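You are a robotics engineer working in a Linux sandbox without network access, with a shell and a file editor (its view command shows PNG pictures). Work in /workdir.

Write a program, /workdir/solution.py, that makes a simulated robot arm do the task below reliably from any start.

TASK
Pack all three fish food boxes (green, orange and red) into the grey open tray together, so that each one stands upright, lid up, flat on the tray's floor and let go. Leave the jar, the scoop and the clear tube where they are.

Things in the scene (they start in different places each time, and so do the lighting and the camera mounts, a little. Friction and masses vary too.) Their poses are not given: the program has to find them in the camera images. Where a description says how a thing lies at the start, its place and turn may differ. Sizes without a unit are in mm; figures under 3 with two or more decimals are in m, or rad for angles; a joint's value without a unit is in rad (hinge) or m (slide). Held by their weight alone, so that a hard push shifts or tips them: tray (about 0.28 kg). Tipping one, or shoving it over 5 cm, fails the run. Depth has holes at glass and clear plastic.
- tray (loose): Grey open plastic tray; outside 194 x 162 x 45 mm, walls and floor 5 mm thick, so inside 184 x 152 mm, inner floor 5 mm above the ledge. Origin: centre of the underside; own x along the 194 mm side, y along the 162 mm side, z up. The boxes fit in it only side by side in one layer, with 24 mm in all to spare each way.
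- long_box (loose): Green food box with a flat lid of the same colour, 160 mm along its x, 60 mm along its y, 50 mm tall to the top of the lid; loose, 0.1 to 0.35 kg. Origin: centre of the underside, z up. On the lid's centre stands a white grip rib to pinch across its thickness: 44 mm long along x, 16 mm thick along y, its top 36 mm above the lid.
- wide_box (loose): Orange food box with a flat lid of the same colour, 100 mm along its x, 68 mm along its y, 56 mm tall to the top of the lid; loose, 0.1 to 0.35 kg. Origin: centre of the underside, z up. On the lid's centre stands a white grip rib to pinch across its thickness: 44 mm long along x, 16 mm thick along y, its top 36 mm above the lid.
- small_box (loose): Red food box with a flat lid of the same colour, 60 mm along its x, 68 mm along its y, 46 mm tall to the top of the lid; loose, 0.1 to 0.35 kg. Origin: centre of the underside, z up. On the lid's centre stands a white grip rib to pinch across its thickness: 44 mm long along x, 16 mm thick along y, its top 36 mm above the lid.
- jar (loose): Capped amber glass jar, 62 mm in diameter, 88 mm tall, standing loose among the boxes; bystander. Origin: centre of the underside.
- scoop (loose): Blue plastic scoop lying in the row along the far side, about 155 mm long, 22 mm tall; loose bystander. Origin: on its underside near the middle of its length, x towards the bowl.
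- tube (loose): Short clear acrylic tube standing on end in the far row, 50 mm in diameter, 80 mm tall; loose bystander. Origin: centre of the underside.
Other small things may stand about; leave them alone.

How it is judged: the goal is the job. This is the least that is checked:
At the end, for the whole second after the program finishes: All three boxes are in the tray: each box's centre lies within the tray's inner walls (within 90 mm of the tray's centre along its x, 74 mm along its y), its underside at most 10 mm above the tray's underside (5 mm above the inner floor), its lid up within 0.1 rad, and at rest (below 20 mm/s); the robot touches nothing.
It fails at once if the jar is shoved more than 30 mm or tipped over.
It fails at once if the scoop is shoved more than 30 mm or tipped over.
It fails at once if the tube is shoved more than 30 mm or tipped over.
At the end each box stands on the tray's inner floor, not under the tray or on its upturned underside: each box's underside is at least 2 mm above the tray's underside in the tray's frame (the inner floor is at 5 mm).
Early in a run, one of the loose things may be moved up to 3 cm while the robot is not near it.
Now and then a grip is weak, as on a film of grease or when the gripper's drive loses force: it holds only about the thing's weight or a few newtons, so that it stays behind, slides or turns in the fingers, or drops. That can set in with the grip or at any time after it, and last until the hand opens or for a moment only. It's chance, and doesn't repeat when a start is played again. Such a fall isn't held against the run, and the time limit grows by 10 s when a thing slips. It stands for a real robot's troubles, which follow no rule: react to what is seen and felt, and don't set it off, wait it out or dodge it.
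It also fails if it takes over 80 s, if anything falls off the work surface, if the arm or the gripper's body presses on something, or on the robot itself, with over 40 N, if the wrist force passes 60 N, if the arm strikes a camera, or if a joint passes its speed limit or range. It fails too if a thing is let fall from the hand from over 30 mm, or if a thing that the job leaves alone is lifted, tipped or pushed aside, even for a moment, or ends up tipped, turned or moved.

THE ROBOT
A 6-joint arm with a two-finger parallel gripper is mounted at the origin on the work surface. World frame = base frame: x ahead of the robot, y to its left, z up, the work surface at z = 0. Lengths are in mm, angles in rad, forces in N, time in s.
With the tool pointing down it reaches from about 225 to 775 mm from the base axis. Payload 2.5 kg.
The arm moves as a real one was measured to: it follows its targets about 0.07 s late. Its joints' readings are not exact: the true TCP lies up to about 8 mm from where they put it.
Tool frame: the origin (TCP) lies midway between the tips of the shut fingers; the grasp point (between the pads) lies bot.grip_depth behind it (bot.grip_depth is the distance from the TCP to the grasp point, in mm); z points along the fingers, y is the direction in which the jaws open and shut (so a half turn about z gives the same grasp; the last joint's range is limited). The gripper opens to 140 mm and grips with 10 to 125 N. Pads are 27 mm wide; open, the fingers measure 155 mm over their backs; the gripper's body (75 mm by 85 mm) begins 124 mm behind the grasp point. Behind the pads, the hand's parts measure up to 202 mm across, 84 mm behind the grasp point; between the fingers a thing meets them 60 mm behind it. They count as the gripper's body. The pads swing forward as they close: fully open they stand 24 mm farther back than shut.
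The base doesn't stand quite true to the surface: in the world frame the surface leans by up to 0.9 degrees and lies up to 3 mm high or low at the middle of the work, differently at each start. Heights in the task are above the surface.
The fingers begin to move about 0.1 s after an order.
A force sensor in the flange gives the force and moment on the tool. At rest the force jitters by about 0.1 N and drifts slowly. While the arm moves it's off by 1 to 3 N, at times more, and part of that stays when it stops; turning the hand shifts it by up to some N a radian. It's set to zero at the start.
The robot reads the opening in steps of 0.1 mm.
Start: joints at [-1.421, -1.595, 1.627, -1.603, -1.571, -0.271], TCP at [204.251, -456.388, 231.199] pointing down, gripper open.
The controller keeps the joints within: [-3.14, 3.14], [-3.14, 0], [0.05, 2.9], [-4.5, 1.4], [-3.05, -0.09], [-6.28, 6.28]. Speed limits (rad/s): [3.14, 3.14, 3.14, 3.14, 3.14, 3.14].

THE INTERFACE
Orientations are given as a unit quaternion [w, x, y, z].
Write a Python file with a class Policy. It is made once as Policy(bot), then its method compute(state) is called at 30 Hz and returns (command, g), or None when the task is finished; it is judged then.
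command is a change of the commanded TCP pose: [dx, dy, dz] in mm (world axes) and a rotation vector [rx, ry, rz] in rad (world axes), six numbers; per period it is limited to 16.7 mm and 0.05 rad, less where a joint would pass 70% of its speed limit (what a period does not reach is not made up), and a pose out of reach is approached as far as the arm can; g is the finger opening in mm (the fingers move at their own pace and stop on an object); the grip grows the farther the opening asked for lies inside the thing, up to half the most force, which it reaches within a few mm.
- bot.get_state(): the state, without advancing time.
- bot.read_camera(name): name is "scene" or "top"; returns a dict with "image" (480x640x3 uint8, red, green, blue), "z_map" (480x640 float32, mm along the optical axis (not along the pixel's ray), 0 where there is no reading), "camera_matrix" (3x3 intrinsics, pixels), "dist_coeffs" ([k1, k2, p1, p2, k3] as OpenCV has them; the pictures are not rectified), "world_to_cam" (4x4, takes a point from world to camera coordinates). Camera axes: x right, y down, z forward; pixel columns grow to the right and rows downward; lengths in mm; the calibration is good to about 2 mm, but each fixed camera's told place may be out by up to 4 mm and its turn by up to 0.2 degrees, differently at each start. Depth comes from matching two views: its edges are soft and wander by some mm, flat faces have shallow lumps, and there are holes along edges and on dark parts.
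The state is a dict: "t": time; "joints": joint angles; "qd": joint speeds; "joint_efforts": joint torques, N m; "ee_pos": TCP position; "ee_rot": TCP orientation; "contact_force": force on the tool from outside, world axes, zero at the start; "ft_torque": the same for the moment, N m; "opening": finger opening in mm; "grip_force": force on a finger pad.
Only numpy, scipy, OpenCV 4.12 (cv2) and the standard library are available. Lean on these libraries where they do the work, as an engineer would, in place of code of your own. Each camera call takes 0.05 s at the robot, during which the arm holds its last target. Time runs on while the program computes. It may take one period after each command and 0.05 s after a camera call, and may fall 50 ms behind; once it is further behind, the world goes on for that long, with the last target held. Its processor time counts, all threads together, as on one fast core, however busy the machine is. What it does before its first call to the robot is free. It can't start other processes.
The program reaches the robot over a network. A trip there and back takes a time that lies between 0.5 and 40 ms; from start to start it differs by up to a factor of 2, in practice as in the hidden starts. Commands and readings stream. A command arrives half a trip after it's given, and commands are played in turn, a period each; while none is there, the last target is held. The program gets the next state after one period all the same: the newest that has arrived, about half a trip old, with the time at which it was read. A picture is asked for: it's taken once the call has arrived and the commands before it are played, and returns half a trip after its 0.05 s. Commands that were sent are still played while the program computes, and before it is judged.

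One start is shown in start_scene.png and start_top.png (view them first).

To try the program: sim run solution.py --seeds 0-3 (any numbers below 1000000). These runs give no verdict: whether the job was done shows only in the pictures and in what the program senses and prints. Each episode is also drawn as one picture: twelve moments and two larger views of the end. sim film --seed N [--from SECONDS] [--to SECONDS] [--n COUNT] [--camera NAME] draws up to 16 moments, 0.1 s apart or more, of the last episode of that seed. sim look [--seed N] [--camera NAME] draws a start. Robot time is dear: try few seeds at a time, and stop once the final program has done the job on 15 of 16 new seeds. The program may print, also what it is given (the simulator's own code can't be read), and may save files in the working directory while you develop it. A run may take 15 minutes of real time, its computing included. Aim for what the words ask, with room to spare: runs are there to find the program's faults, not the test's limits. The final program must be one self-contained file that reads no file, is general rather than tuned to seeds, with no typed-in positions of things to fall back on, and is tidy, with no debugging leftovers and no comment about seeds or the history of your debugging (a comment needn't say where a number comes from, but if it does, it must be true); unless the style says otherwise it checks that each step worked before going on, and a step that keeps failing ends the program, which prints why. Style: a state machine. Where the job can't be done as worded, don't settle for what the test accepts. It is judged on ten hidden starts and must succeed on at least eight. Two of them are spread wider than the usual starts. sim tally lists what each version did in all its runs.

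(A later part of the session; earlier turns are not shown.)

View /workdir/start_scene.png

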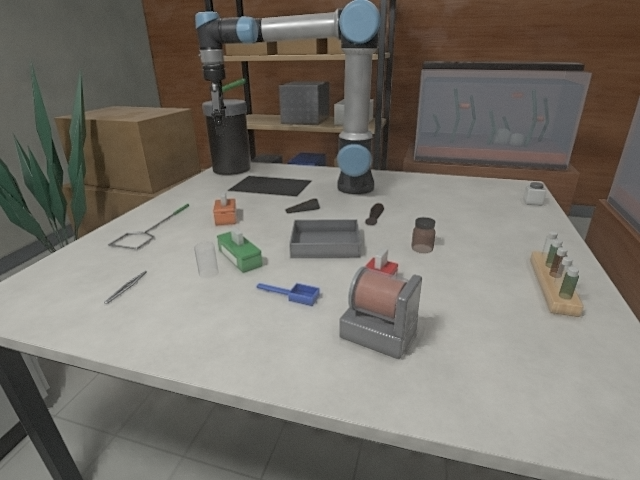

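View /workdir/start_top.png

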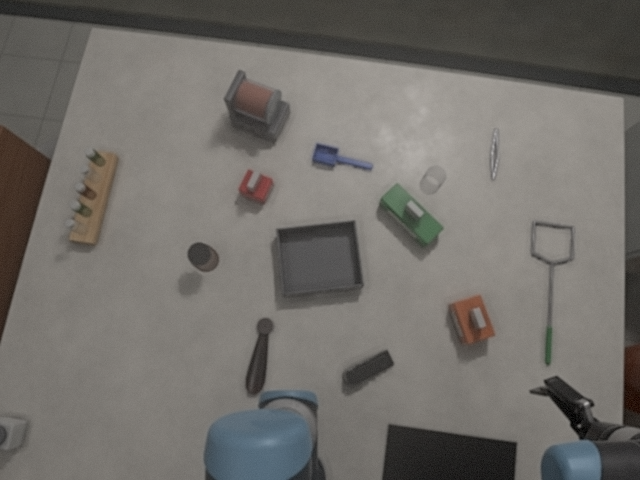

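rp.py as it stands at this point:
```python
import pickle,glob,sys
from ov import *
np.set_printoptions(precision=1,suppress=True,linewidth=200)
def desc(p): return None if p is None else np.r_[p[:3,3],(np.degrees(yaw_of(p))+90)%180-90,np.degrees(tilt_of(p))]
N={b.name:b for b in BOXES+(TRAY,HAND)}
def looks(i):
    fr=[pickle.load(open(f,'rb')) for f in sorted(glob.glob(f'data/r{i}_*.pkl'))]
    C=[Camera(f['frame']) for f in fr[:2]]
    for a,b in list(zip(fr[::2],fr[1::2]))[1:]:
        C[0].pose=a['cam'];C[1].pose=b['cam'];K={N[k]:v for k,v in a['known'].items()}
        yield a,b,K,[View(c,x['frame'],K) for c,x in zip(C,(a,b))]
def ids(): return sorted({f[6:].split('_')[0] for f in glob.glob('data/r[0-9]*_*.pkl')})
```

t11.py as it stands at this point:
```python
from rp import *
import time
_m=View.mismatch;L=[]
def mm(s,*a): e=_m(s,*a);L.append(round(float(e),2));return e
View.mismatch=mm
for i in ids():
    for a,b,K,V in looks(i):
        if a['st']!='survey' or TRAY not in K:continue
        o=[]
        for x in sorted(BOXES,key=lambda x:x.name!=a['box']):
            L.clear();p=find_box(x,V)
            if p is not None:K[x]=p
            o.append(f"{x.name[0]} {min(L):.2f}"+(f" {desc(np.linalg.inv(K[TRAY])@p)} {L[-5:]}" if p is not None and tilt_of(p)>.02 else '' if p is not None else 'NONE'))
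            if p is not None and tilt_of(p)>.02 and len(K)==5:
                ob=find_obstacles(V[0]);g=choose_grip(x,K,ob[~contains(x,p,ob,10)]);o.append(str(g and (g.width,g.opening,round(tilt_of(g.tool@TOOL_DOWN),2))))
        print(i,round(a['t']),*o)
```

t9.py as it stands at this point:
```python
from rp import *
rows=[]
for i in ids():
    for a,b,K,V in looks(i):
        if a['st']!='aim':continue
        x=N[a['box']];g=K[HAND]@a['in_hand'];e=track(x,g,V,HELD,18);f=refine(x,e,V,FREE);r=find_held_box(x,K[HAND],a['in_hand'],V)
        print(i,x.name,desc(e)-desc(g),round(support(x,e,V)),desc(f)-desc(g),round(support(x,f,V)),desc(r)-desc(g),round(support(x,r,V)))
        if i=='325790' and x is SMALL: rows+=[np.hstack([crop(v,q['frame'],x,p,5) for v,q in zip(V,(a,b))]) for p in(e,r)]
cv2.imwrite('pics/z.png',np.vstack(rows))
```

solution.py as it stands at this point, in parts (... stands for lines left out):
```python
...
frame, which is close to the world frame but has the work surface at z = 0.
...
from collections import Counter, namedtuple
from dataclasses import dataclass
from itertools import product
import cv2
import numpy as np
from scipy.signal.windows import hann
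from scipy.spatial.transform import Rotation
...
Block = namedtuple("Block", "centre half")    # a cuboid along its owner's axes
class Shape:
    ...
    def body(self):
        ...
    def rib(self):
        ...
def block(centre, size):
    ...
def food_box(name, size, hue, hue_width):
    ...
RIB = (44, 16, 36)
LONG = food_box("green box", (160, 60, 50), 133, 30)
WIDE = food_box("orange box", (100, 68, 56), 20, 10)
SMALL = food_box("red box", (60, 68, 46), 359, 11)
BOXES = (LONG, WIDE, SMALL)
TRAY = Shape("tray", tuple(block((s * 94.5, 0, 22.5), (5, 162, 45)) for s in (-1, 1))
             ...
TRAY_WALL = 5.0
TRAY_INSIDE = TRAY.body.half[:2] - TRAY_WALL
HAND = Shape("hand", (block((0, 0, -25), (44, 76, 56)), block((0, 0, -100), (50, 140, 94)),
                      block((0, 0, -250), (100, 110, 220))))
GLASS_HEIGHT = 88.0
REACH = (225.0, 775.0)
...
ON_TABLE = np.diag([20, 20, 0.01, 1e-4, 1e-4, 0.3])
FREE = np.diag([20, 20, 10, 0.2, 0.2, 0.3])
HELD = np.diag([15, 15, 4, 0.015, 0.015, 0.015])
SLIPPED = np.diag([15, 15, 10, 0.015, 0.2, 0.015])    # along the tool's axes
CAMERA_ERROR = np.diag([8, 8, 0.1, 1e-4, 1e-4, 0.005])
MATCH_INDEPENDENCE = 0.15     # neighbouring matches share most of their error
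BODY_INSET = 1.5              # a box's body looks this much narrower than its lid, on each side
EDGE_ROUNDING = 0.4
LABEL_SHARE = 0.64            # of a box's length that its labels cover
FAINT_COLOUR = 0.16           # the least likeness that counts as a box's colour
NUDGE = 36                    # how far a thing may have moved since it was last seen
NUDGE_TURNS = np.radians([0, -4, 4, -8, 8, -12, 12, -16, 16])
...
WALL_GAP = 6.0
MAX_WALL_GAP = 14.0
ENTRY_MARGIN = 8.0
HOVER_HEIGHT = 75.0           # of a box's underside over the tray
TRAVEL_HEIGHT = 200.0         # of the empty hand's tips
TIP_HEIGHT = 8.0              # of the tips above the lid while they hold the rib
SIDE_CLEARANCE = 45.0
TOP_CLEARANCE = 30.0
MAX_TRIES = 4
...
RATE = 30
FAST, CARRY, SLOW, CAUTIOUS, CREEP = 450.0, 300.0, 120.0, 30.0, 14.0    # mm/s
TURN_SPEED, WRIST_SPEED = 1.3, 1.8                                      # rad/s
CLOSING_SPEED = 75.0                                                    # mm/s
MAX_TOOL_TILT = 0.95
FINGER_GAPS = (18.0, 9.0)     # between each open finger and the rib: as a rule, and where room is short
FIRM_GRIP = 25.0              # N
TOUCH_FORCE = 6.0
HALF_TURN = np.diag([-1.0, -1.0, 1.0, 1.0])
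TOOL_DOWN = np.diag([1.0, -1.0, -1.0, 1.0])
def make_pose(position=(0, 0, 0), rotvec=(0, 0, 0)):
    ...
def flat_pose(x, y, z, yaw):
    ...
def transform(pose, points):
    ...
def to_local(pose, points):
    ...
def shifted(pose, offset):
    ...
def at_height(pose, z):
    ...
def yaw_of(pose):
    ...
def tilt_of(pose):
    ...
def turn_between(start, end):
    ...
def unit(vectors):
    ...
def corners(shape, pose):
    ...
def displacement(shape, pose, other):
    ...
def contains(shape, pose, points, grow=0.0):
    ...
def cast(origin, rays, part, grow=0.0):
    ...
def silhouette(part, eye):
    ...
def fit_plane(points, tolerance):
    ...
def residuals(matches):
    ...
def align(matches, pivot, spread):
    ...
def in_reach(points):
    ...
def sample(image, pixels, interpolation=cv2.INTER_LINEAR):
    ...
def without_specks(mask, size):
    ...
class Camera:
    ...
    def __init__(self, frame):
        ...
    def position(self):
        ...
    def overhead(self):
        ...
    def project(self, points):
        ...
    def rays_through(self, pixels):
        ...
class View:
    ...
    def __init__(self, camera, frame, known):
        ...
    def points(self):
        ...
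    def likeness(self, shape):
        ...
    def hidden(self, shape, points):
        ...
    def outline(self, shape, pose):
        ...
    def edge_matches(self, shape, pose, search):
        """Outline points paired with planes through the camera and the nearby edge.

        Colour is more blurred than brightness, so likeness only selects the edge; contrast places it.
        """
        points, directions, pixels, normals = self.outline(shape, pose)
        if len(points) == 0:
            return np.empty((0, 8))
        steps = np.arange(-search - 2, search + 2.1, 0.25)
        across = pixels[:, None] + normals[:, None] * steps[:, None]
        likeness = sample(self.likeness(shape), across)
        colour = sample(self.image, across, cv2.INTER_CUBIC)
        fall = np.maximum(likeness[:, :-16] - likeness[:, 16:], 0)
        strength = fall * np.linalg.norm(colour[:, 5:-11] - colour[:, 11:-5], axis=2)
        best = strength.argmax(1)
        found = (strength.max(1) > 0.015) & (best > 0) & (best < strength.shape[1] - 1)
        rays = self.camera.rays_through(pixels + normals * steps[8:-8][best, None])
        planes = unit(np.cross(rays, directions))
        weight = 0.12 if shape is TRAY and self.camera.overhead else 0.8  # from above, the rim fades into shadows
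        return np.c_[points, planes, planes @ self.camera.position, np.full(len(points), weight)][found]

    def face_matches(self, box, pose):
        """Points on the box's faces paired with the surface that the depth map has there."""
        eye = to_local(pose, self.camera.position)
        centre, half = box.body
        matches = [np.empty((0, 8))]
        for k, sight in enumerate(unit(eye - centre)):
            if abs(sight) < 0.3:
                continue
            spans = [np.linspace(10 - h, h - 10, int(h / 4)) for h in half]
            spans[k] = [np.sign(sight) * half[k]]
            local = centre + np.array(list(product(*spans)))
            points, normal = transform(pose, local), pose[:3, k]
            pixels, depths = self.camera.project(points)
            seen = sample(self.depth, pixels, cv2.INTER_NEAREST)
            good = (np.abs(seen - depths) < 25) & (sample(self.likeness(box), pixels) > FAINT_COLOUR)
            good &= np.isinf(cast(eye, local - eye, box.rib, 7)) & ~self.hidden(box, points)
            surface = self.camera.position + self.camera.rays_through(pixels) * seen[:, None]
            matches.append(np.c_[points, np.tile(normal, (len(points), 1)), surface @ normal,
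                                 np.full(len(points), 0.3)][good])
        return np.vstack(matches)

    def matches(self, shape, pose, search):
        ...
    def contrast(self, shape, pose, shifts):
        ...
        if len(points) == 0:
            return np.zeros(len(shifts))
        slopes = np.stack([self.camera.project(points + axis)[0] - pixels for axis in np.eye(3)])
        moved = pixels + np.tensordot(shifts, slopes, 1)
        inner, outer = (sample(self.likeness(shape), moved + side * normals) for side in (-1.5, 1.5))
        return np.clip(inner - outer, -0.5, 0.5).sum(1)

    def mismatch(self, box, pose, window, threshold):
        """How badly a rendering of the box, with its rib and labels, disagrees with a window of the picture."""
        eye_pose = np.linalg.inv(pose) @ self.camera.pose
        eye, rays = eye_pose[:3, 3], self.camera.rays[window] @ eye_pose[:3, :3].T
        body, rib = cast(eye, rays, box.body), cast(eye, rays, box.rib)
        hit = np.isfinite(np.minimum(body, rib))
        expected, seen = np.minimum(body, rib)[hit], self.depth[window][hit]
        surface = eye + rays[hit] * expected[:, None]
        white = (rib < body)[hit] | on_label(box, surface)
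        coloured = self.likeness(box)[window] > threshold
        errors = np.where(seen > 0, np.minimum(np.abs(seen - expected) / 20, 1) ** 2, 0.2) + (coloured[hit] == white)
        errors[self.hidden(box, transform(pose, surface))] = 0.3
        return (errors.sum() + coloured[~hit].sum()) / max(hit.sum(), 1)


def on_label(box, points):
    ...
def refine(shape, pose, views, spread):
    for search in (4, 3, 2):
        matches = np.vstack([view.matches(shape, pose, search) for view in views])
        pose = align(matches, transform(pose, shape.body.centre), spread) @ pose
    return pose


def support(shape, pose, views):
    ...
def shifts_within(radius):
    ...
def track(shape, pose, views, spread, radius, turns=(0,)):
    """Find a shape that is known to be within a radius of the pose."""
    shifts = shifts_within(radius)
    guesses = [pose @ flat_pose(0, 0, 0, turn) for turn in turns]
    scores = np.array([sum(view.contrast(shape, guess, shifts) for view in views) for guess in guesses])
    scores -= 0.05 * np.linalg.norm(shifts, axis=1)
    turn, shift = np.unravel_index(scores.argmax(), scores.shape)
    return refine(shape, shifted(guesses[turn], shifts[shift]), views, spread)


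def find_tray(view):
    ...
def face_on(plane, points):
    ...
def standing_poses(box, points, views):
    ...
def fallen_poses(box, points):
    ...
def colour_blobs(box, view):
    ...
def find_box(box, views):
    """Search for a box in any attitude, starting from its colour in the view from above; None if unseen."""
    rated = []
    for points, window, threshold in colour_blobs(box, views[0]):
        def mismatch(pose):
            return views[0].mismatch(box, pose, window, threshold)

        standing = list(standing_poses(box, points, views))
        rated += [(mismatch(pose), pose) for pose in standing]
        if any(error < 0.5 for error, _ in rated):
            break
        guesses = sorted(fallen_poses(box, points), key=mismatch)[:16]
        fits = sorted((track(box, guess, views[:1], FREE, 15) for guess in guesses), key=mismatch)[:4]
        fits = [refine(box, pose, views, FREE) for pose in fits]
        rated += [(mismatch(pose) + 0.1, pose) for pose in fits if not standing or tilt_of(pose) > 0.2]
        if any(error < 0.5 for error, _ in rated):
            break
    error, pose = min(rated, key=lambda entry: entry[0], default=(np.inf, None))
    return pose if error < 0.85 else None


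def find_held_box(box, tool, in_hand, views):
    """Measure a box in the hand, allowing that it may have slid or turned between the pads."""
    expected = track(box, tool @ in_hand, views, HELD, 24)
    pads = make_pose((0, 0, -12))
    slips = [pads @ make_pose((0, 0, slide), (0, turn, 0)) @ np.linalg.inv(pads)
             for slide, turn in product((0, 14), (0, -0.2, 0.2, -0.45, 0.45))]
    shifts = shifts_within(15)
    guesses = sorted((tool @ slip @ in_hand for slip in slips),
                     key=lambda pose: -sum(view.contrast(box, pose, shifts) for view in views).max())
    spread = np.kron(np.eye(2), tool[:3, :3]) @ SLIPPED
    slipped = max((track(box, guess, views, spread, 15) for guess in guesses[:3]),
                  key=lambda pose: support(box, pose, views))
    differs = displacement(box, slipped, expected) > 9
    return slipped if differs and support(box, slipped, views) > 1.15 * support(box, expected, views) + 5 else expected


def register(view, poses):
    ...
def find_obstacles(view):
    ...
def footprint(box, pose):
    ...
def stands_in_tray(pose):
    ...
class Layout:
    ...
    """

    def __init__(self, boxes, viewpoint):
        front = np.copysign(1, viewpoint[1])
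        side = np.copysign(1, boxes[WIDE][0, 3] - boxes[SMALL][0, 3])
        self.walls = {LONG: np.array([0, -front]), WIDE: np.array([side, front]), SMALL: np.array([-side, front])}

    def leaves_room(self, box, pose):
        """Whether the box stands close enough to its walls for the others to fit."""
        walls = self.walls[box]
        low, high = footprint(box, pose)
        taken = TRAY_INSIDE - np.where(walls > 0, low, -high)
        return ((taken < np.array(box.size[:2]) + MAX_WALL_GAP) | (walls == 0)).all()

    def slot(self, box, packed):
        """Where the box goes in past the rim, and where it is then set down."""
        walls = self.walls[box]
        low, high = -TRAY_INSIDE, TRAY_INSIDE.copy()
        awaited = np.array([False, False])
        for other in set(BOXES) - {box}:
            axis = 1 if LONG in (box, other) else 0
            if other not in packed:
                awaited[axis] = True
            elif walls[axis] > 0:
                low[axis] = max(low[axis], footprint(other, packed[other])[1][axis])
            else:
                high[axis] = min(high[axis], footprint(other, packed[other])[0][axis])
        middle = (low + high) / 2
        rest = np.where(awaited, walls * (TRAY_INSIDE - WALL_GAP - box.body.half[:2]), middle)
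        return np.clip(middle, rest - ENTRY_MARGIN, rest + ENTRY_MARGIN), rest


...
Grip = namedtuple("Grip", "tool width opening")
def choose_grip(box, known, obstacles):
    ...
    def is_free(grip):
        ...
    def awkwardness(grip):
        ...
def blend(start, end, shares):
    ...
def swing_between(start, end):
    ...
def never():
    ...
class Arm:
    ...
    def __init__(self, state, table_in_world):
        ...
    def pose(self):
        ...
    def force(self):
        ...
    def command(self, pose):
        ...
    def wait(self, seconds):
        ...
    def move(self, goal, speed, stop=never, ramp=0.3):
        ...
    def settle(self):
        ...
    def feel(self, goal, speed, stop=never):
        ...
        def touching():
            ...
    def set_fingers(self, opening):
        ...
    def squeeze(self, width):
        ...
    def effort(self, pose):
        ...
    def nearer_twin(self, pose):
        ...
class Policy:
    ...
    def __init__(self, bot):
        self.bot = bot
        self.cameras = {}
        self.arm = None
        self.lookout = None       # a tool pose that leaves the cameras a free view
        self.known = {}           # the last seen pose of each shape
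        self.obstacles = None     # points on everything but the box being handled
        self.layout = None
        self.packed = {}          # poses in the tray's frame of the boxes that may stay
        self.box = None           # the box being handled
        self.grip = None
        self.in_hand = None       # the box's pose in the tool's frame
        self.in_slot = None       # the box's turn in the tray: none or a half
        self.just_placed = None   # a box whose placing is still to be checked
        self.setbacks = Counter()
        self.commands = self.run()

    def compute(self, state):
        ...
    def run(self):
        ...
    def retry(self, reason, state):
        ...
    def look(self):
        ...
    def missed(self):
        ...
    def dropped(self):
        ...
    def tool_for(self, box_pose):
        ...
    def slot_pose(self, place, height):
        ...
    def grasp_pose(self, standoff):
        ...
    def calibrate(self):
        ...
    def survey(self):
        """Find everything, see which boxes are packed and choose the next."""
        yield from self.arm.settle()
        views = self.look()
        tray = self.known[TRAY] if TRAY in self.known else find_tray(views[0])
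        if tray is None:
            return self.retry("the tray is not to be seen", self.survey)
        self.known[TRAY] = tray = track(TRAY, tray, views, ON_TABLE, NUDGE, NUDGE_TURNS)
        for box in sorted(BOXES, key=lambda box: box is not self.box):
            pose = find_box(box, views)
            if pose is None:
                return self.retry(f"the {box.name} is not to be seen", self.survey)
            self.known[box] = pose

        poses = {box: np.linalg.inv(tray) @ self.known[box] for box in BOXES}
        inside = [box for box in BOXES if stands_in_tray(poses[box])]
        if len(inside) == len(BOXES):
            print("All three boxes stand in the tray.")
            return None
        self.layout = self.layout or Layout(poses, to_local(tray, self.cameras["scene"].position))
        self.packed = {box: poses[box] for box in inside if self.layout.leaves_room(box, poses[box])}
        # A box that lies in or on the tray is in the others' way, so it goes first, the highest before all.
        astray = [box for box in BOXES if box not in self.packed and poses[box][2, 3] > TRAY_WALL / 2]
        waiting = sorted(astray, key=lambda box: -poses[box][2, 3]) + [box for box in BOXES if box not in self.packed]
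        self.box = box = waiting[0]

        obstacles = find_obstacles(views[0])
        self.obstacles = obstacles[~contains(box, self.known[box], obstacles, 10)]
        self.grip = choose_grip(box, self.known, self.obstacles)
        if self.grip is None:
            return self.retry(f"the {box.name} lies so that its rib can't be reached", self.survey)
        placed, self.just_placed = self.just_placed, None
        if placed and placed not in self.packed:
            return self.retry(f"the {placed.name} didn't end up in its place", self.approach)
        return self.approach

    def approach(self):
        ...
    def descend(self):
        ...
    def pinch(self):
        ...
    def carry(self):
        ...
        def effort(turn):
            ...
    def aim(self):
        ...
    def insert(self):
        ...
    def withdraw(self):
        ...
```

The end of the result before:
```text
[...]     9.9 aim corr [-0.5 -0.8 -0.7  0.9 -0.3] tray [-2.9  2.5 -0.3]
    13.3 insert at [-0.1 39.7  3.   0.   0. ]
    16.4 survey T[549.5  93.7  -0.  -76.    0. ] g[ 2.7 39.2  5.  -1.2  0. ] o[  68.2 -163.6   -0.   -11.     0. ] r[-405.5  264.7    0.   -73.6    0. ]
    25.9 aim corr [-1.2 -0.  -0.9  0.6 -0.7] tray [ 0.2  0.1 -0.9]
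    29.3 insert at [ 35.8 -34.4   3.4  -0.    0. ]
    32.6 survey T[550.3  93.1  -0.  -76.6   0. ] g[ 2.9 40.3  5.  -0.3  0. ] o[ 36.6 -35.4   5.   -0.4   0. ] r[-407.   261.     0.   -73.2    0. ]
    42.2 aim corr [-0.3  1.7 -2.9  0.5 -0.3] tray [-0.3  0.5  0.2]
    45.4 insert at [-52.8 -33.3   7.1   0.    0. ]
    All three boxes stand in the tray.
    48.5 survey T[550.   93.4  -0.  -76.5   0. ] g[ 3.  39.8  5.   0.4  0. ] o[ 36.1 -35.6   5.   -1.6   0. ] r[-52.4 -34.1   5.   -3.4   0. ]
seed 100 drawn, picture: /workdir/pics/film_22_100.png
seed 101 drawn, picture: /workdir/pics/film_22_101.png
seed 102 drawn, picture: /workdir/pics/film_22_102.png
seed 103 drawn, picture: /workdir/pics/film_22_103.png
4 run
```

```bash
cd /workdir; cat > t13.py <<'E'
from rp import *
rows=[]
for a,b,K,V in looks('381844'):
    if a['st']=='approach' and TRAY in K or a['st'] in('aim','survey'):
        if a['t']>26:break
        if a['st']=='aim':x=N[a['box']];K[x]=find_held_box(x,K[HAND],a['in_hand'],V)
        t=K[TRAY] if TRAY in K else find_tray(V[0])
        r=[track(TRAY,t,vs,ON_TABLE,NUDGE,NUDGE_TURNS) for vs in(V,V[:1],V[1:])];print(a['t'],a['st'],*map(desc,r))
        if a['st']!='approach':rows.append(np.hstack([crop(v,q['frame'],TRAY,r[0],4,58) for v,q in zip(V,(a,b))]))
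cv2.imwrite('pics/z.png',np.vstack(rows[:4]))
E
python3 t13.py
```

View /workdir/pics/z.png

```text
0.5667 survey [523.8   4.4   0.  -87.1   0. ] [528.9   4.3  -0.  -87.5   0. ] [523.5   4.5   0.  -87.2   0. ]
2.625 approach [523.4   3.9   0.  -87.    0. ] [517.3   2.6   0.  -86.6   0. ] [523.3   4.    0.  -87.    0. ]
8.9167 aim [516.8 -10.8   0.  -87.9   0. ] [514.9 -10.8   0.  -87.    0. ] [517.1 -10.8   0.  -88.1   0. ]
9.625 aim [516.1 -10.8   0.  -88.    0. ] [500.2 -12.3   0.  -87.5   0. ] [516.9 -10.7   0.  -88.1   0. ]
16.4083 survey [502.7 -11.4   0.  -87.1   0. ] [505.5 -14.9   0.  -86.2   0. ] [515.9 -10.4   0.  -87.8   0. ]
19.0083 approach [515.8 -10.9   0.  -88.1   0. ] [496.3 -12.6   0.  -86.9   0. ] [516.8 -10.8   0.  -88.2   0. ]
23.5917 aim [499.5 -11.9   0.  -87.4   0. ] [500.7 -13.2   0.  -87.8   0. ] [515.3 -10.6   0.  -87.9   0. ]
```

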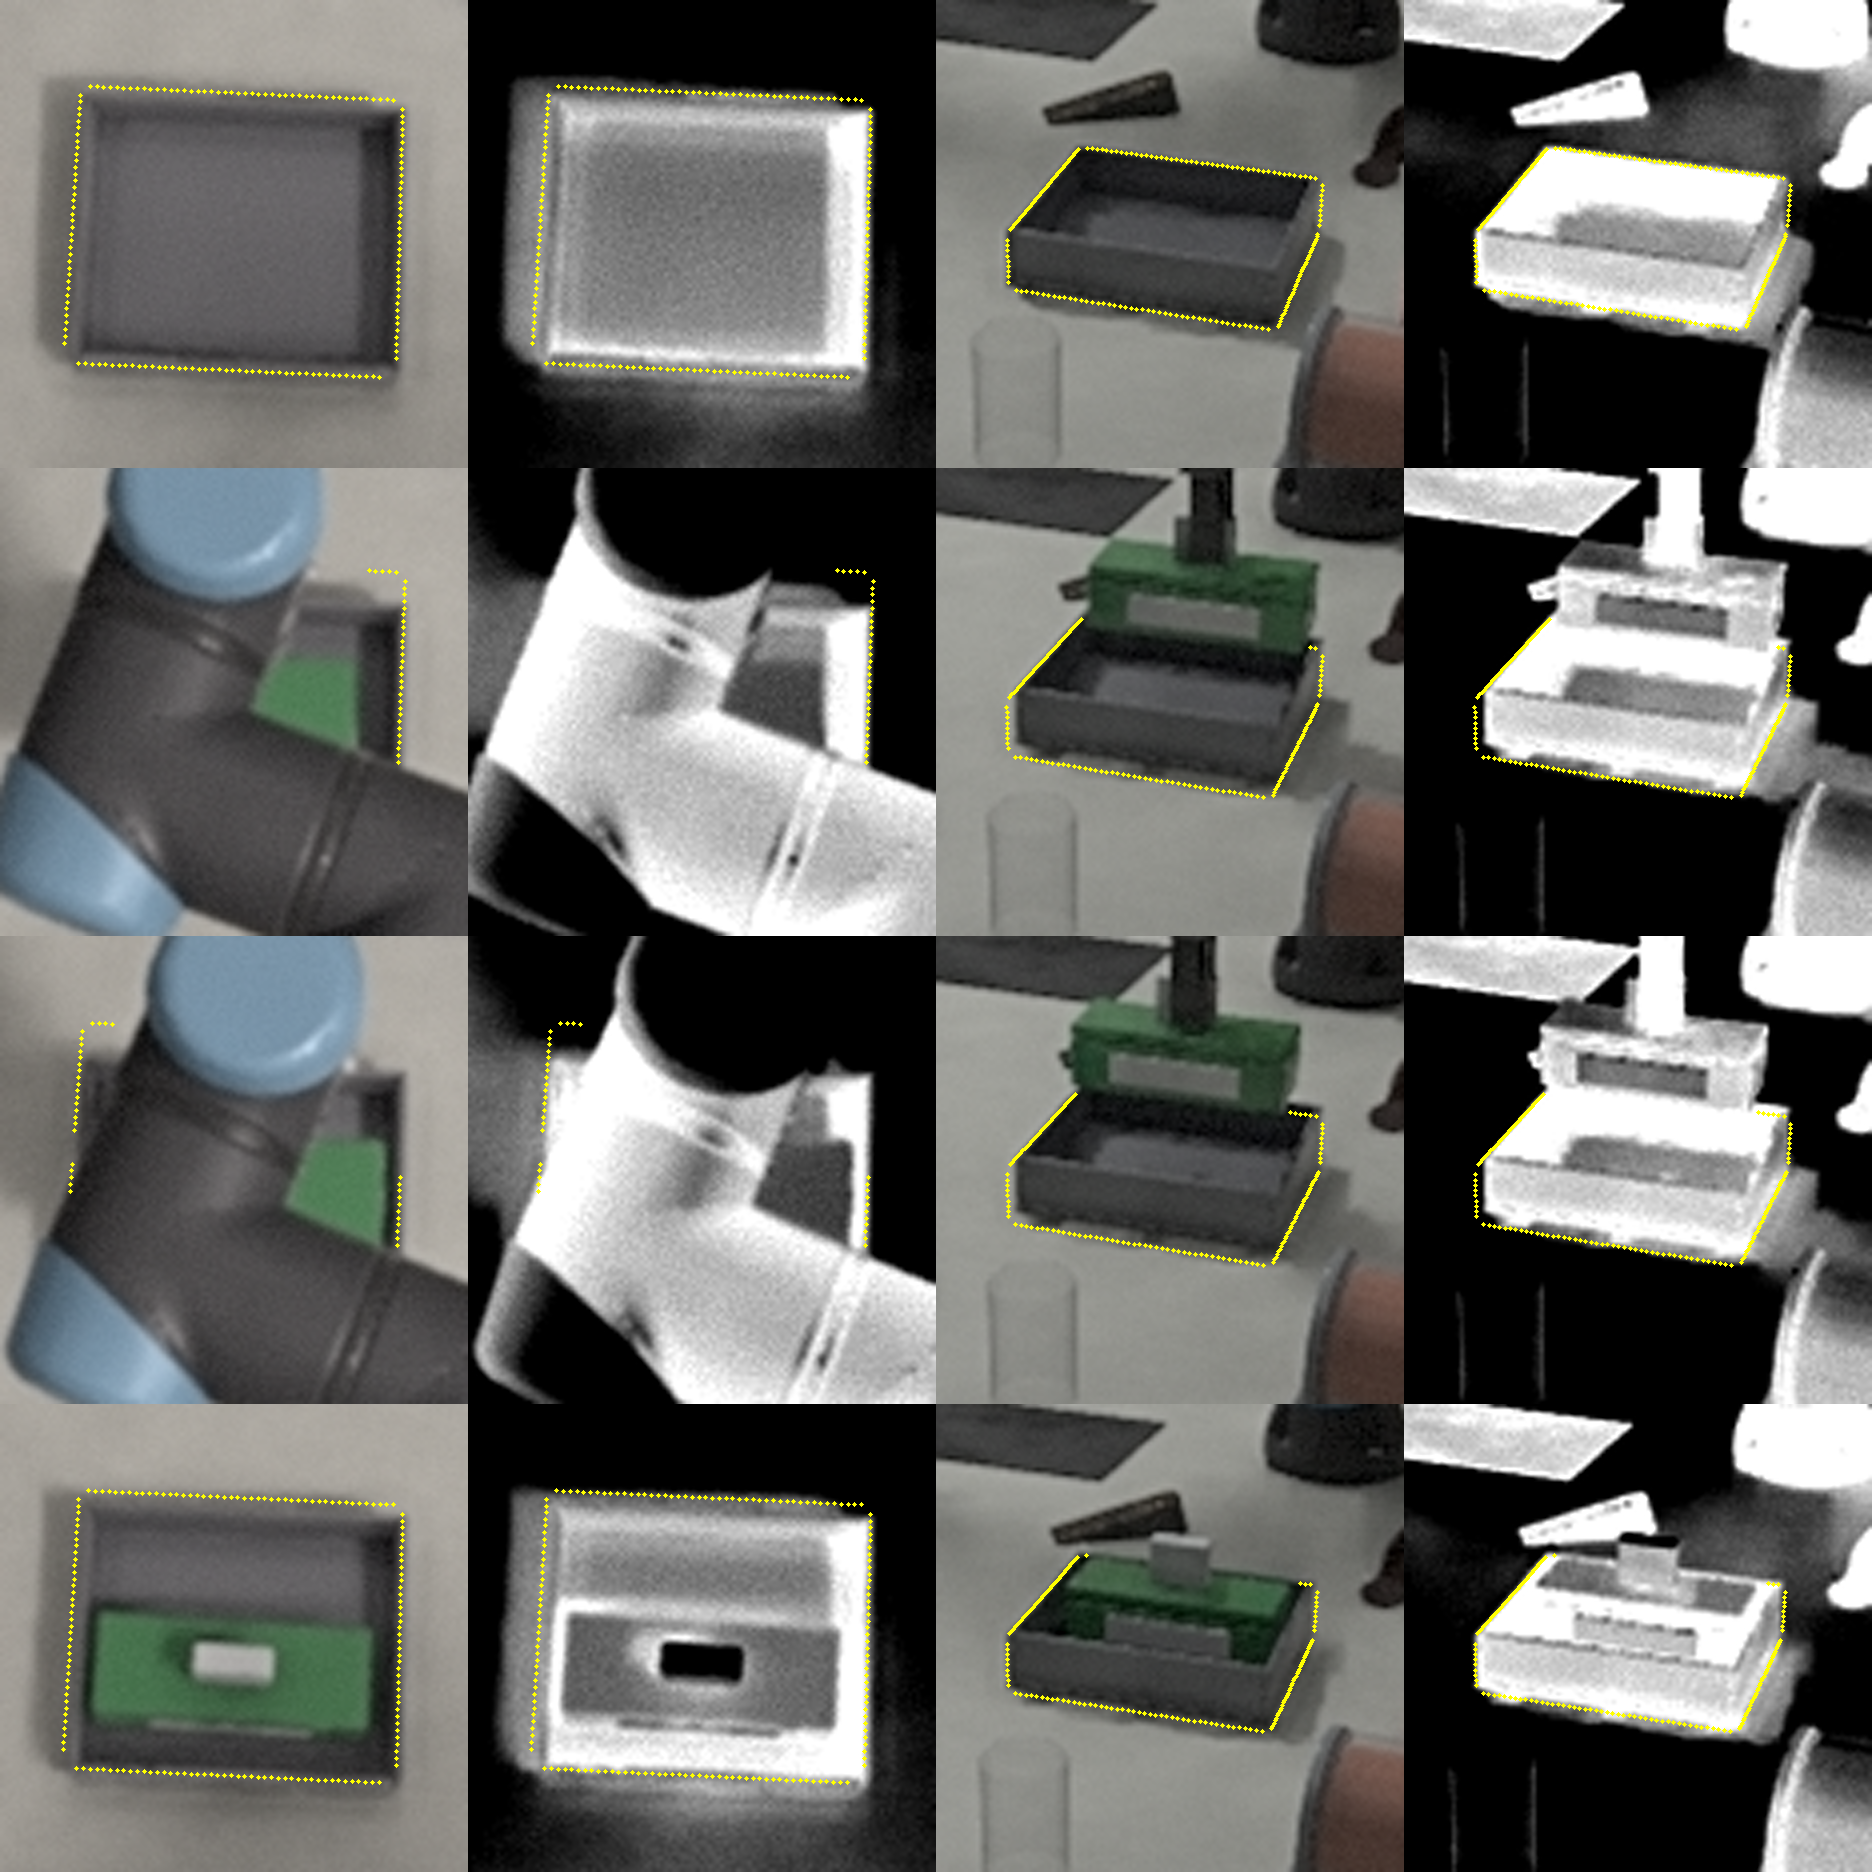

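```bash
cd /workdir; cat > t14.py <<'E'
from rp import *
rng=np.random.default_rng(1);A=[]
for i in ids():
    o=[];ref=None
    for a,b,K,V in looks(i):
        if a['st']=='approach':continue
        if a['st']=='aim':x=N[a['box']];K[x]=find_held_box(x,K[HAND],a['in_hand'],V)
        t=K[TRAY] if TRAY in K else find_tray(V[0])
        an=rng.uniform(0,7);t=shifted(t,(15*np.cos(an),15*np.sin(an),0))
        r=track(TRAY,t,V,ON_TABLE,NUDGE,NUDGE_TURNS);o.append((a['st'][0],desc(r)[[0,1,3]]))
    m=np.median([d for _,d in o[1:]],0);print(i,m,*[f'{s}{d-m}' for s,d in o[:8]]);A+=[d-m for _,d in o[1:]]
print(np.std(A,0),np.abs(A).max(0))
E
python3 t14.py | tail -1; cp solution.py old.py; python3 - <<'E'
s=open('solution.py').read()
def rep(a,b):
    global s
    assert s.count(a)==1,a
    s=s.replace(a,b)
a=s.index("    def face_matches(");b=s.index("    def mismatch(")
s=s[:a]+'''    def faces(self, shape, pose):
        """Visible points well inside the shape's broad faces, and their normals."""
        eye = to_local(pose, self.camera.position)
        points, normals = [np.empty((0, 3))], [np.empty((0, 3))]
        for part, k in product(shape.blocks if shape is TRAY else shape.blocks[:1], range(3)):
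            sight = unit(eye - part.centre)[k]
            spans = [np.linspace(10 - h, h - 10, int(h / 4)) for h in part.half]
            spans[k] = [np.sign(sight) * part.half[k]]
            local = part.centre + np.array(list(product(*spans))).reshape(-1, 3)
            if abs(sight) > 0.3:
                for other in shape.blocks:
                    if other is not part:
                        local = local[cast(eye, local - eye, other, 7) > 1]
                points.append(transform(pose, local))
                normals.append(np.tile(pose[:3, k], (len(local), 1)))
        points, normals = np.vstack(points), np.vstack(normals)
        clear = ~self.hidden(shape, points)
        return points[clear], normals[clear]

    def face_matches(self, shape, pose):
        """Points on the shape's faces paired with the surface that the depth map has there."""
        points, normals = self.faces(shape, pose)
        if len(points) == 0:
            return np.empty((0, 8))
        pixels, depths = self.camera.project(points)
        seen = sample(self.depth, pixels, cv2.INTER_NEAREST)
        good = (np.abs(seen - depths) < 25) & (sample(self.likeness(shape), pixels) > FAINT_COLOUR)
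        surface = self.camera.position + self.camera.rays_through(pixels) * seen[:, None]
        return np.c_[points, normals, (surface * normals).sum(1), np.full(len(points), 0.3)][good]

    def matches(self, shape, pose, search):
        return np.r_[self.edge_matches(shape, pose, search), self.face_matches(shape, pose)]

    def project_shifted(self, points, shifts):
        """The points' pixels and depths after each of some small shifts."""
        pixels, depths = self.camera.project(points)
        slopes = np.stack([self.camera.project(points + axis)[0] - pixels for axis in np.eye(3)])
        return pixels + np.tensordot(shifts, slopes, 1), depths + shifts @ self.camera.pose[:3, 2:3]

    def agreement(self, shape, pose, shifts):
        """For each shift of the pose, the contrast across the outline plus the fit of the faces' depth."""
        scores = np.zeros(len(shifts))
        points, _, _, normals = self.outline(shape, pose)
        if len(points):
            pixels = self.project_shifted(points, shifts)[0]
            inner, outer = (sample(self.likeness(shape), pixels + side * normals) for side in (-1.5, 1.5))
            scores += np.clip(inner - outer, -0.5, 0.5).sum(1)
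        points = self.faces(shape, pose)[0][::3]
        if len(points):
            pixels, depths = self.project_shifted(points, shifts)
            scores += np.exp(-((sample(self.depth, pixels, cv2.INTER_NEAREST) - depths) / 10) ** 2).sum(1)
        return scores

'''+s[b:]
s=s.replace("view.contrast(","view.agreement(")
rep("        best = strength.argmax(1)\n","        strength *= np.exp(-(steps[8:-8] / (1.5 * search)) ** 2)\n        best = strength.argmax(1)\n")
rep("    for search in (4, 3, 2):\n","    for search in (2, 1.5, 1.5) if shape is TRAY else (4, 3, 2):  # the tray's shadow is an edge close by\n")
a=s.index("    def leaves_room(");b=s.index("        middle = (low + high) / 2")
s=s[:a]+'''    @staticmethod
    def axis_between(box, other):
        return 1 if LONG in (box, other) else 0

    def awaited(self, box, packed):
        """For x and y, whether another box has yet to go next to this one along that axis."""
        axes = [self.axis_between(box, other) for other in BOXES if other is not box and other not in packed]
        return np.isin([0, 1], axes)

    def leaves_room(self, box, pose, packed):
        """Whether the box stands close enough to its walls for the others to fit."""
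        walls = self.walls[box]
        low, high = footprint(box, pose)
        taken = TRAY_INSIDE - np.where(walls > 0, low, -high)
        in_row = walls[1] * pose[1, 3] > 0
        return in_row and (taken < 2 * box.body.half[:2] + MAX_WALL_GAP)[self.awaited(box, packed)].all()

    def slot(self, box, packed):
        """Where the box goes in past the rim, and where it is then set down."""
        walls = self.walls[box]
        low, high = -TRAY_INSIDE, TRAY_INSIDE.copy()
        for other, pose in packed.items():
            axis = self.axis_between(box, other)
            if walls[axis] > 0:
                low[axis] = max(low[axis], footprint(other, pose)[1][axis])
            else:
                high[axis] = min(high[axis], footprint(other, pose)[0][axis])
'''+s[b:]
rep("np.where(awaited, walls","np.where(self.awaited(box, packed), walls")
rep('''        self.packed = {box: poses[box] for box in inside if self.layout.leaves_room(box, poses[box])}
''','''        self.packed = {}
        for box in inside:
            if self.layout.leaves_room(box, poses[box], self.packed):
                self.packed[box] = poses[box]
''')
open('solution.py','w').write(s)
E
python3 t14.py; python3 t12.py | head -14;python3 t11.py | grep -e '\[' -e NONE
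```

```text
[2.1 0.4 0.3] [14.4  2.2  1.8]
325790 [573.8   4.3 -87.5] s[ 0.3 -0.3 -0.2] a[ 0.2 -0.4  0. ] s[-0.2 -0.2 -0.1] a[-0.2  0.7  0.5] s[ 0.6  0.  -0.2] a[ 0.2 -0.1 -0.1] a[0.  0.2 0.2] s[-0.   0.2  0. ]
331570 [ 484.3 -101.2   76.2] s[0.5 0.3 0.4] a[ 0.   0.2 -0. ] s[-0.   0.1 -0. ] s[-0.2  0.1  0.2] a[ 0.  -0.1  0. ] s[ 0.1 -0.2  0.5] a[-0.1  0.  -0.3] s[ 0.1 -0.3  0. ]
381807 [496.1  27.   83.4] s[0.4 0.1 0.4] a[ 0.1 -0.   0.4] a[-0.1 -0.   0.4] s[ 0.2  0.4 -0.1] a[-0.  -0.2  0.2] s[-0.1  0.1 -0.2] a[0.  0.  0.1] a[-0.  -0.1 -0.1]
381844 [495.6 -12.4 -87.1] s[24.2 16.6  0.2] a[-0.6 -0.7  0.5] a[-0.5 -0.6  0.3] s[-0.4  0.1  0.2] a[ 0.3 -0.4 -0. ] s[-0.4  0.   0. ] a[ 0.4 -0.  -0. ] a[ 0.  -0.2 -0.3]
381852 [547.9  93.4 -76.9] s[ 0.3 -0.3  0.2] a[-0.4  0.9 -0.2] s[-0.2 -0.6  0.2] a[ 0.2  0.8 -0.6] s[-0.1 -0.3  0.1] a[ 0.5 -0.   0.3] s[ 0.1  0.  -0.1]
403116 [611.5  24.   74.8] s[ 0.1 -0.3 -0.7] a[-0.  0.  0.] s[-0.   0.2 -0.1] a[ 0.2 -0.2 -0.4] a[ 0.1 -0.2  0. ] s[-0.1 -0.1  0. ] a[ 0.2  0.  -0.1] s[0.  0.3 0.1]
464690 [514.4 -29.2  85.9] s[ 0.3 -0.1 -0.2] a[ 0.   0.2 -0.4] a[-0.2  0.3 -0.3] s[-0.2  0.  -0. ] a[-0.   0.4  0.1] s[-0.2 -0.1 -0.1] a[ 0.  -0.1  0. ] s[ 0.  -0.1  0.1]
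472740 [569.4  58.7 -73.7] s[-0.3 -0.8 -0.3] a[-0.2 -0.   0. ] a[ 0.1 -0.1  0.1] s[ 0.5 -0.2 -0.3] a[-0.1  0.2  0.1] s[0.  0.2 0. ] a[ 0.   1.2 -0.7] s[-0.3  0.  -0. ]
637154 [566.7  58.5  75.6] s[ 0.5 -0.1 -0.2] a[-0.  -0.   0.1] a[ 0.3 -0.1 -0. ] s[0.3 0.  0. ] a[-0.2  0.1  0. ] a[-0.1 -0.1  0. ] s[ 0.   0.2 -0.1] a[-0.3 -0.1 -0. ]
684395 [488.4 124.1  82.5] s[-18.   14.3   0.1] a[-0.   0.2  0.2] a[0.1 0.2 0.3] s[-0.4  0.5 -0.1] a[ 0.2  0.2 -0.1] a[-0.1  0.1  0.3] s[ 0.  -0.4 -0.2] a[-0.3 -0.2 -0.2]
842153 [573.9   4.1 -87.4] s[ 0.5 -0.4 -0.1] a[ 0.1 -0.5  0. ] s[ 0.  -0.6  0. ] a[-0.4 -0.1  0.1] a[-0.2 -0.3 -0.1] s[-0.1  0.  -0.2] a[-0.1  1.1  0.5] s[ 0.1  0.1 -0.2]
882657 [514.5 -29.2  85.9] s[-0.1 -0.1  0. ] a[-0.5  0.2 -0.1] a[-0.4  0.2 -0.3] s[ 0.1 -0.   0.1] a[ 0.2  0.4 -0. ] a[-0.   0.4  0. ] s[ 0.1 -0.  -0.2] s[-0.1  0.   0. ]
[0.2 0.3 0.2] [0.6 1.2 0.7]
held 325790 red box 12 0.15 [ 1.5  1.  -0.8  0.   6.2]
held 325790 red box 13 0.03 [ 2.9  1.  -0.4 -0.1 10.5]
held 331570 orange box 17 -0.13 [-3.1 -0.4  3.9  0.   7.3]
held 381807 red box 11 0.0 [0.1 0.5 8.9 0.2 0.1]
held 381844 orange box 10 0.1 [2.9 0.3 3.6 0.1 5.3]
held 381844 red box 9 0.0 [ 2.5 -0.1 -0.1  0.2  7.8]
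held 381852 orange box 4 -0.14 [-2.1  0.4  0.3  1.1  5.4]
held 403116 orange box 1 0.21 [ 3.6  0.4  5.5  0.  10.6]
held 464690 red box 7 -0.27 [ 5.5  0.1  0.6  0.2 15.3]
held 464690 red box 1 -0.15 [ 2.7  0.2 -1.2  0.3  8.2]
held 472740 orange box 7 0.11 [-5.1 -0.6 -0.3  0.7  5.7]
held 684395 orange box 11 0.22 [ 5.5  0.6  4.2  0.2 12.1]
held 684395 orange box 10 0.13 [ 2.2  0.3 -0.  -0.1  6.2]
held 842153 green box 2 0.17 [ 0.2  5.2  1.2 -0.2  8.6]
464690 46 r 0.27 [-59.8 -45.8  35.9   0.9  67.6] [0.64, 0.27, 0.58, 0.57, 0.67] (44, 62.0, np.float64(0.85)) g 0.21 o 0.30
842153 18 g 0.28 [-261.1  240.8   29.4  -77.1   89.5] [1.75, 0.28, 0.28, 0.6, 0.6] (44, 80.0, np.float64(0.85)) o 0.26 r 0.28
882657 61 r 0.27 [-59.3 -46.5  36.3   1.5  69.2] [0.74, 0.34, 0.27, 0.32, 0.31] (44, 62.0, np.float64(0.85)) g 0.20 o 0.36
882657 67 r 0.35 [-59.6 -47.3  35.9   0.5  67.4] [0.88, 0.35, 0.58, 0.65, 0.65] (44, 62.0, np.float64(0.6)) g 0.24 o 0.38
882657 76 r 0.30 [-58.7 -48.   36.4   2.8  68.9] [0.74, 0.3, 0.6, 0.59, 0.64] (44, 62.0, np.float64(0.6)) g 0.24 o 0.32
882657 83 r 0.36 [-60.  -50.5  36.9   0.1  70.1] [0.63, 0.36, 0.66, 0.61, 0.68] (44, 62.0, np.float64(0.6)) g 0.21 o 0.29
882657 83 r 0.43 [-60.3 -49.9  36.7  -0.2  69.6] [0.76, 0.43, 0.64, 0.64, 0.66] (44, 62.0, np.float64(0.6)) g 0.22 o 0.30
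```

```bash
cd /workdir; cat > t15.py <<'E'
from rp import *
rows=[]
for i in ids():
    a,b,K,V=next(looks(i));t=track(TRAY,find_tray(V[0]),V,ON_TABLE,NUDGE,NUDGE_TURNS);v=V[1]
    m=v.edge_matches(TRAY,t,2);sg=np.sign(((m[:,:3]-transform(t,TRAY.body.centre))*m[:,3:6]).sum(1));e=-residuals(m)/m[:,7]*sg
    broad=abs(m[:,5])>.7;f=v.face_matches(TRAY,t);d=-residuals(f)/.3*np.sign(f[:,3:6]@(t[:3,3]-v.camera.position));near=(f[:,:3]-t[:3,3])@unit(v.camera.position-t[:3,3])>0
    P=V[0].points();loc=to_local(t,P[(V[0].depth>0)&(P[...,2]>27)&(P[...,2]<55)&(V[0].saturation<.25)]);q=loc[(abs(abs(loc[:,1])-78.5)<12)&(abs(loc[:,0])<80)]
    ridge=np.mean([q[q[:,1]*s>0,1].mean() for s in(-1,1)])*t[0,1]
    print(i,'outward: far rim %.1f bottom %.1f | depth beyond: near wall %.1f (%d) far wall %.1f (%d) | top ridge x %.1f'%(np.median(e[broad&(m[:,2]>40)]),np.median(e[broad&(m[:,2]<2)]),np.median(d[near]),near.sum(),np.median(d[~near]),(~near).sum(),ridge))
E
python3 t15.py
```

```text
325790 outward: far rim -1.5 bottom 0.6 | depth beyond: near wall 0.7 (93) far wall 1.1 (151) | top ridge x 0.2
331570 outward: far rim -1.5 bottom 0.0 | depth beyond: near wall 1.1 (194) far wall 1.0 (146) | top ridge x 1.3
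381807 outward: far rim -1.6 bottom 0.0 | depth beyond: near wall 2.1 (112) far wall 1.1 (148) | top ridge x -0.4
381844 outward: far rim -1.5 bottom 1.4 | depth beyond: near wall 1.6 (109) far wall 1.9 (98) | top ridge x 0.3
381852 outward: far rim -2.2 bottom 0.7 | depth beyond: near wall 0.9 (70) far wall 1.3 (107) | top ridge x 0.5
403116 outward: far rim -2.1 bottom 0.6 | depth beyond: near wall 1.6 (184) far wall 0.9 (151) | top ridge x -1.0
464690 outward: far rim -1.4 bottom 0.7 | depth beyond: near wall 1.7 (112) far wall 1.8 (150) | top ridge x 0.0
472740 outward: far rim -1.4 bottom 1.2 | depth beyond: near wall 1.2 (101) far wall 1.2 (110) | top ridge x 0.3
637154 outward: far rim -1.5 bottom 0.0 | depth beyond: near wall 0.9 (178) far wall 1.4 (151) | top ridge x 0.9
684395 outward: far rim -1.5 bottom 0.7 | depth beyond: near wall 1.9 (116) far wall 1.5 (148) | top ridge x -1.3
842153 outward: far rim -1.4 bottom 0.6 | depth beyond: near wall 0.6 (93) far wall 1.4 (153) | top ridge x -0.3
882657 outward: far rim -1.4 bottom 0.7 | depth beyond: near wall 1.1 (113) far wall 2.0 (149) | top ridge x 0.4
```

```bash
cd /workdir; python3 t12.py | tail -16; cat > t9.py <<'E'
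from rp import *
for i in ids():
    for a,b,K,V in looks(i):
        if a['st']!='aim':continue
        x=N[a['box']];g=K[HAND]@a['in_hand'];e=track(x,g,V,HELD,24);r=find_held_box(x,K[HAND],a['in_hand'],V)
        if displacement(x,e,r)>.1 or support(x,e,V)<50:print(i,x.name,desc(e)-desc(g),round(support(x,e,V)),desc(r)-desc(g),round(support(x,r,V)))
E
python3 t9.py; awk 'length>120{print FILENAME": "FNR}' solution.py; cat solution.py devtail.py > dev.py; sim run dev.py --seeds 101-101;  sim run dev.py --seeds 104-106
```

```text
held 842153 green box 2 0.16 [ 0.2  4.8  1.1 -0.   8.2]
held 842153 red box 11 0.0 [ 1.2  1.3 -1.2  0.1  5.6]
held 842153 red box 9 -0.0 [ 2.3  0.9 -0.7 -0.   8.8]
held 882657 orange box 18 -0.0 [ 0.1 -0.4  7.6  0.2  0.4]
held 882657 red box 15 -0.03 [ 0.8  0.4  8.  -0.   2. ]
114 [ 0.9  4.6  8.1 17.3]
57 [0.1 0.2 0.3 0.8]
42 [1.1 1.8 2.2 4.3]
[0.3 0.6 0.6 0. ] [1.  0.6 0.6 0. ] [0.4 0.3 0.3 0. ] 199.85629272460938
[0.4 0.3 0.2 0. ] [0.8 0.9 0.7 0. ] [0.1 0.2 0.3 0. ] 199.5328826904297
[0.6 1.6 0.6 0. ] [1.  1.7 0.4 0. ] [0.3 0.4 0.5 0. ] 199.37094116210938
[0.6 1.  0.4 0. ] [0.6 1.2 0.4 0. ] [0.5 1.  0.4 0. ] 199.94338989257812
[0.3 0.7 0.3 0. ] [0.7 0.8 0.8 0. ] [0.2 0.5 0.5 0. ] 199.8316650390625
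[0.2 1.2 0.2 0. ] [0.4 1.8 0.5 0. ] [0.4 0.1 0.3 0. ] 199.94509887695312
[0.4 0.9 0.3 0. ] [0.2 2.  0.6 0. ] [0.2 0.6 0.3 0. ] 198.93356323242188
[0.7 0.9 0.4 0. ] [0.6 1.1 0.4 0. ] [0.3 0.4 0.2 0. ] 199.69090270996094
seed 101: ran (51.77 s, 2.78 s of it while the program computed)
  peaks (forces smoothed over 0.04 s; joint_speed as a share of its limit): {'wrist_N': 8.26, 'joint_speed': 0.49}
  printed:
    id 407542
    0.6 survey T[519.3   3.8  -0.  -86.9   0. ] g[-387.2   82.8    0.    18.3    0. ] o[362.3 156.6   0.  -59.9   0. ] r[213.4 -29.5   0.  -12.6   0. ]
    10.5 aim corr [-1.6 -0.3 -0.8  0.9 -1.4] tray [-24.7 -16.4  -0.4]
    13.9 insert at [ 0.1 39.8  4.1  0.   0. ]
    16.6 survey T[495.5 -12.3  -0.  -87.    0. ] g[ 0.9 40.4  5.  -0.2  0. ] o[376.8 132.7   0.  -60.2   0. ] r[228.2 -53.5   0.  -12.5   0. ]
    27.8 aim corr [-2.7  8.  -0.5  0.2 -0.5] tray [ 0.4 -0.3 -0.2]
    31.1 insert at [ 36.1 -33.1   4.1   0.    0. ]
    34.0 survey T[495.6 -12.3  -0.  -86.9   0. ] g[ 0.8 40.   5.  -1.   0. ] o[ 36.5 -34.7   5.    0.1   0. ] r[228.3 -53.9   0.  -12.3   0. ]
    43.9 aim corr [-0.5  0.7  0.3  0.5 -0.3] tray [ 0.4  0.3 -0.9]
    47.2 insert at [-52.7 -33.9   4.6  -0.    0. ]
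    All three boxes stand in the tray.
    50.0 survey T[495.5 -11.9  -0.  -87.5   0. ] g[ 0.4 39.6  5.  -2.   0. ] o[ 35.7 -34.4   5.    1.    0. ] r[-53.5 -34.8   5.    0.4   0. ]
seed 101 drawn, picture: /workdir/pics/film_23_101.png
1 run
seed 104: ran (54.33 s, 3.13 s of it while the program computed)
  peaks (forces smoothed over 0.04 s; joint_speed as a share of its limit): {'wrist_N': 6.55, 'joint_speed': 0.42}
  printed:
    id 389418
    0.6 survey T[580.3 -67.3  -0.   77.9   0. ] g[426.9 272.8  -0.    2.4   0. ] o[-156.  -126.1    0.   -71.     0. ] r[347.1  70.6  -0.  -41.4   0. ]
    12.5 aim corr [-2.   4.1 -5.4  0.6 -1.9] tray [ 0.4 -0.4 -0.2]
    15.9 insert at [-0.2 39.8  3.7 -0.   0. ]
    18.7 survey T[579.4 -67.9  -0.   78.2   0. ] g[ 2.1 38.4  5.   0.   0. ] o[-177.6 -123.1    0.   -71.7    0. ] r[348.3  67.9  -0.  -42.2   0. ]
    28.6 aim corr [-2.   6.9 -1.5  0.6 -1.3] tray [ 1.2 -0.3  0.1]
    32.0 insert at [-36.1 -34.3   3.    0.    0.1]
    34.9 survey T[580.1 -68.   -0.   78.6   0. ] g[ 2.5 40.7  5.  -2.8  0. ] o[-34.9 -38.    5.   -0.4   0. ] r[348.7  66.3   0.  -42.2   0. ]
    45.9 aim corr [-3.6  7.1 -2.4  0.8 -0.6] tray [-0.3 -0.1 -0.5]
    49.4 insert at [ 53.8 -34.8   1.9   0.    0. ]
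    All three boxes stand in the tray.
    52.5 survey T[579.9 -68.1  -0.   78.    0. ] g[ 2.3 41.2  5.  -1.6  0. ] o[-33.4 -38.3   5.    1.8   0. ] r[ 54.7 -35.3   5.   -1.3   0. ]
seed 105: ran (53.45 s, 2.92 s of it while the program computed)
  peaks (forces smoothed over 0.04 s; joint_speed as a share of its limit): {'wrist_N': 9.67, 'joint_speed': 0.39}
  printed:
    id 380717
    0.6 survey T[623.2  74.9  -0.   89.8   0. ] g[300.7 139.3   0.  -44.7   0. ] o[-449.7   44.     0.    36.7    0. ] r[200.4  -0.7   0.   -8.7   0. ]
    11.8 aim corr [-0.3  5.9 -1.5  0.3 -1.2] tray [-0.1 -0.3  0. ]
    15.2 insert at [-0.  39.6  3.5  0.   0.1]
    18.4 survey T[623.1  74.8  -0.   89.6   0. ] g[ 1.3 39.1  5.   0.9  0. ] o[-466.    45.9    0.    36.6    0. ] r[200.4  -0.1   0.   -8.3   0. ]
    27.9 aim corr [-0.5  0.9 -0.7  0.5 -0.1] tray [-0.  -0.4  0. ]
    31.3 insert at [-36.  -34.1   3.6   0.    0. ]
    34.6 survey T[622.5  74.7  -0.  -89.9   0. ] g[ 1.5 38.9  5.   0.4  0. ] o[-35.8 -34.8   5.   -0.8   0. ] r[200.4  -2.3   0.   -9.    0. ]
    44.5 aim corr [-0.8  0.1 -1.6 -0.  -0.1] tray [  1.1   0.1 179.4]
    47.9 insert at [ 53.4 -33.9   3.3   0.    0. ]
    All three boxes stand in the tray.
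    51.4 survey T[623.5  74.8  -0.   89.6   0. ] g[ 0.9 39.8  5.   1.1  0. ] o[-34.9 -35.3   5.    0.9   0. ] r[ 53.  -35.5   5.  -10.1   0. ]
seed 106: ran (54.45 s, 3.0 s of it while the program computed)
  peaks (forces smoothed over 0.04 s; joint_speed as a share of its limit): {'wrist_N': 9.13, 'joint_speed': 0.51}
  printed:
    id 329799
    0.6 survey T[686.5  64.6  -0.   88.7   0. ] g[-335.4   61.3    0.    78.4    0. ] o[247.4 101.3   0.  -74.4   0. ] r[229.8 271.7   0.   14.1   0. ]
    9.7 aim corr [-2.9  2.3 -1.5  0.3 -0.8] tray [-0.4  0.1  0.4]
    13.1 insert at [-0.  39.8  3.7  0.   0. ]
    16.4 survey T[686.6  64.9  -0.   88.4   0. ] g[ 0.2 40.2  5.   1.3  0. ] o[222.9  96.6   0.  -74.6   0. ] r[227.9 273.3   0.   15.2   0. ]
    27.5 aim corr [-2.7  9.  -1.9  0.9 -0.8] tray [ 0.4  0.1 -0.1]
    30.9 insert at [ 36.  -33.8   3.6  -0.    0. ]
    34.5 survey T[686.8  64.9  -0.   88.3   0. ] g[ 0.1 40.5  5.   0.9  0. ] o[ 37.  -35.5   5.   -1.    0. ] r[227.5 274.1   0.   15.    0. ]
    45.8 aim corr [-2.7  0.3 -3.6  1.1 -0.3] tray [0.3 0.2 0.1]
    49.2 insert at [-52.7 -33.6   2.6   0.    0. ]
    All three boxes stand in the tray.
    52.6 survey T[687.   65.2  -0.   88.5   0. ] g[-0.1 40.4  5.   0.8  0. ] o[ 36.8 -35.8   5.   -1.2   0. ] r[-50.9 -33.8   5.   -4.2   0. ]
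seed 104 drawn, picture: /workdir/pics/film_26_104.png
seed 105 drawn, picture: /workdir/pics/film_26_105.png
seed 106 drawn, picture: /workdir/pics/film_26_106.png
3 run
```

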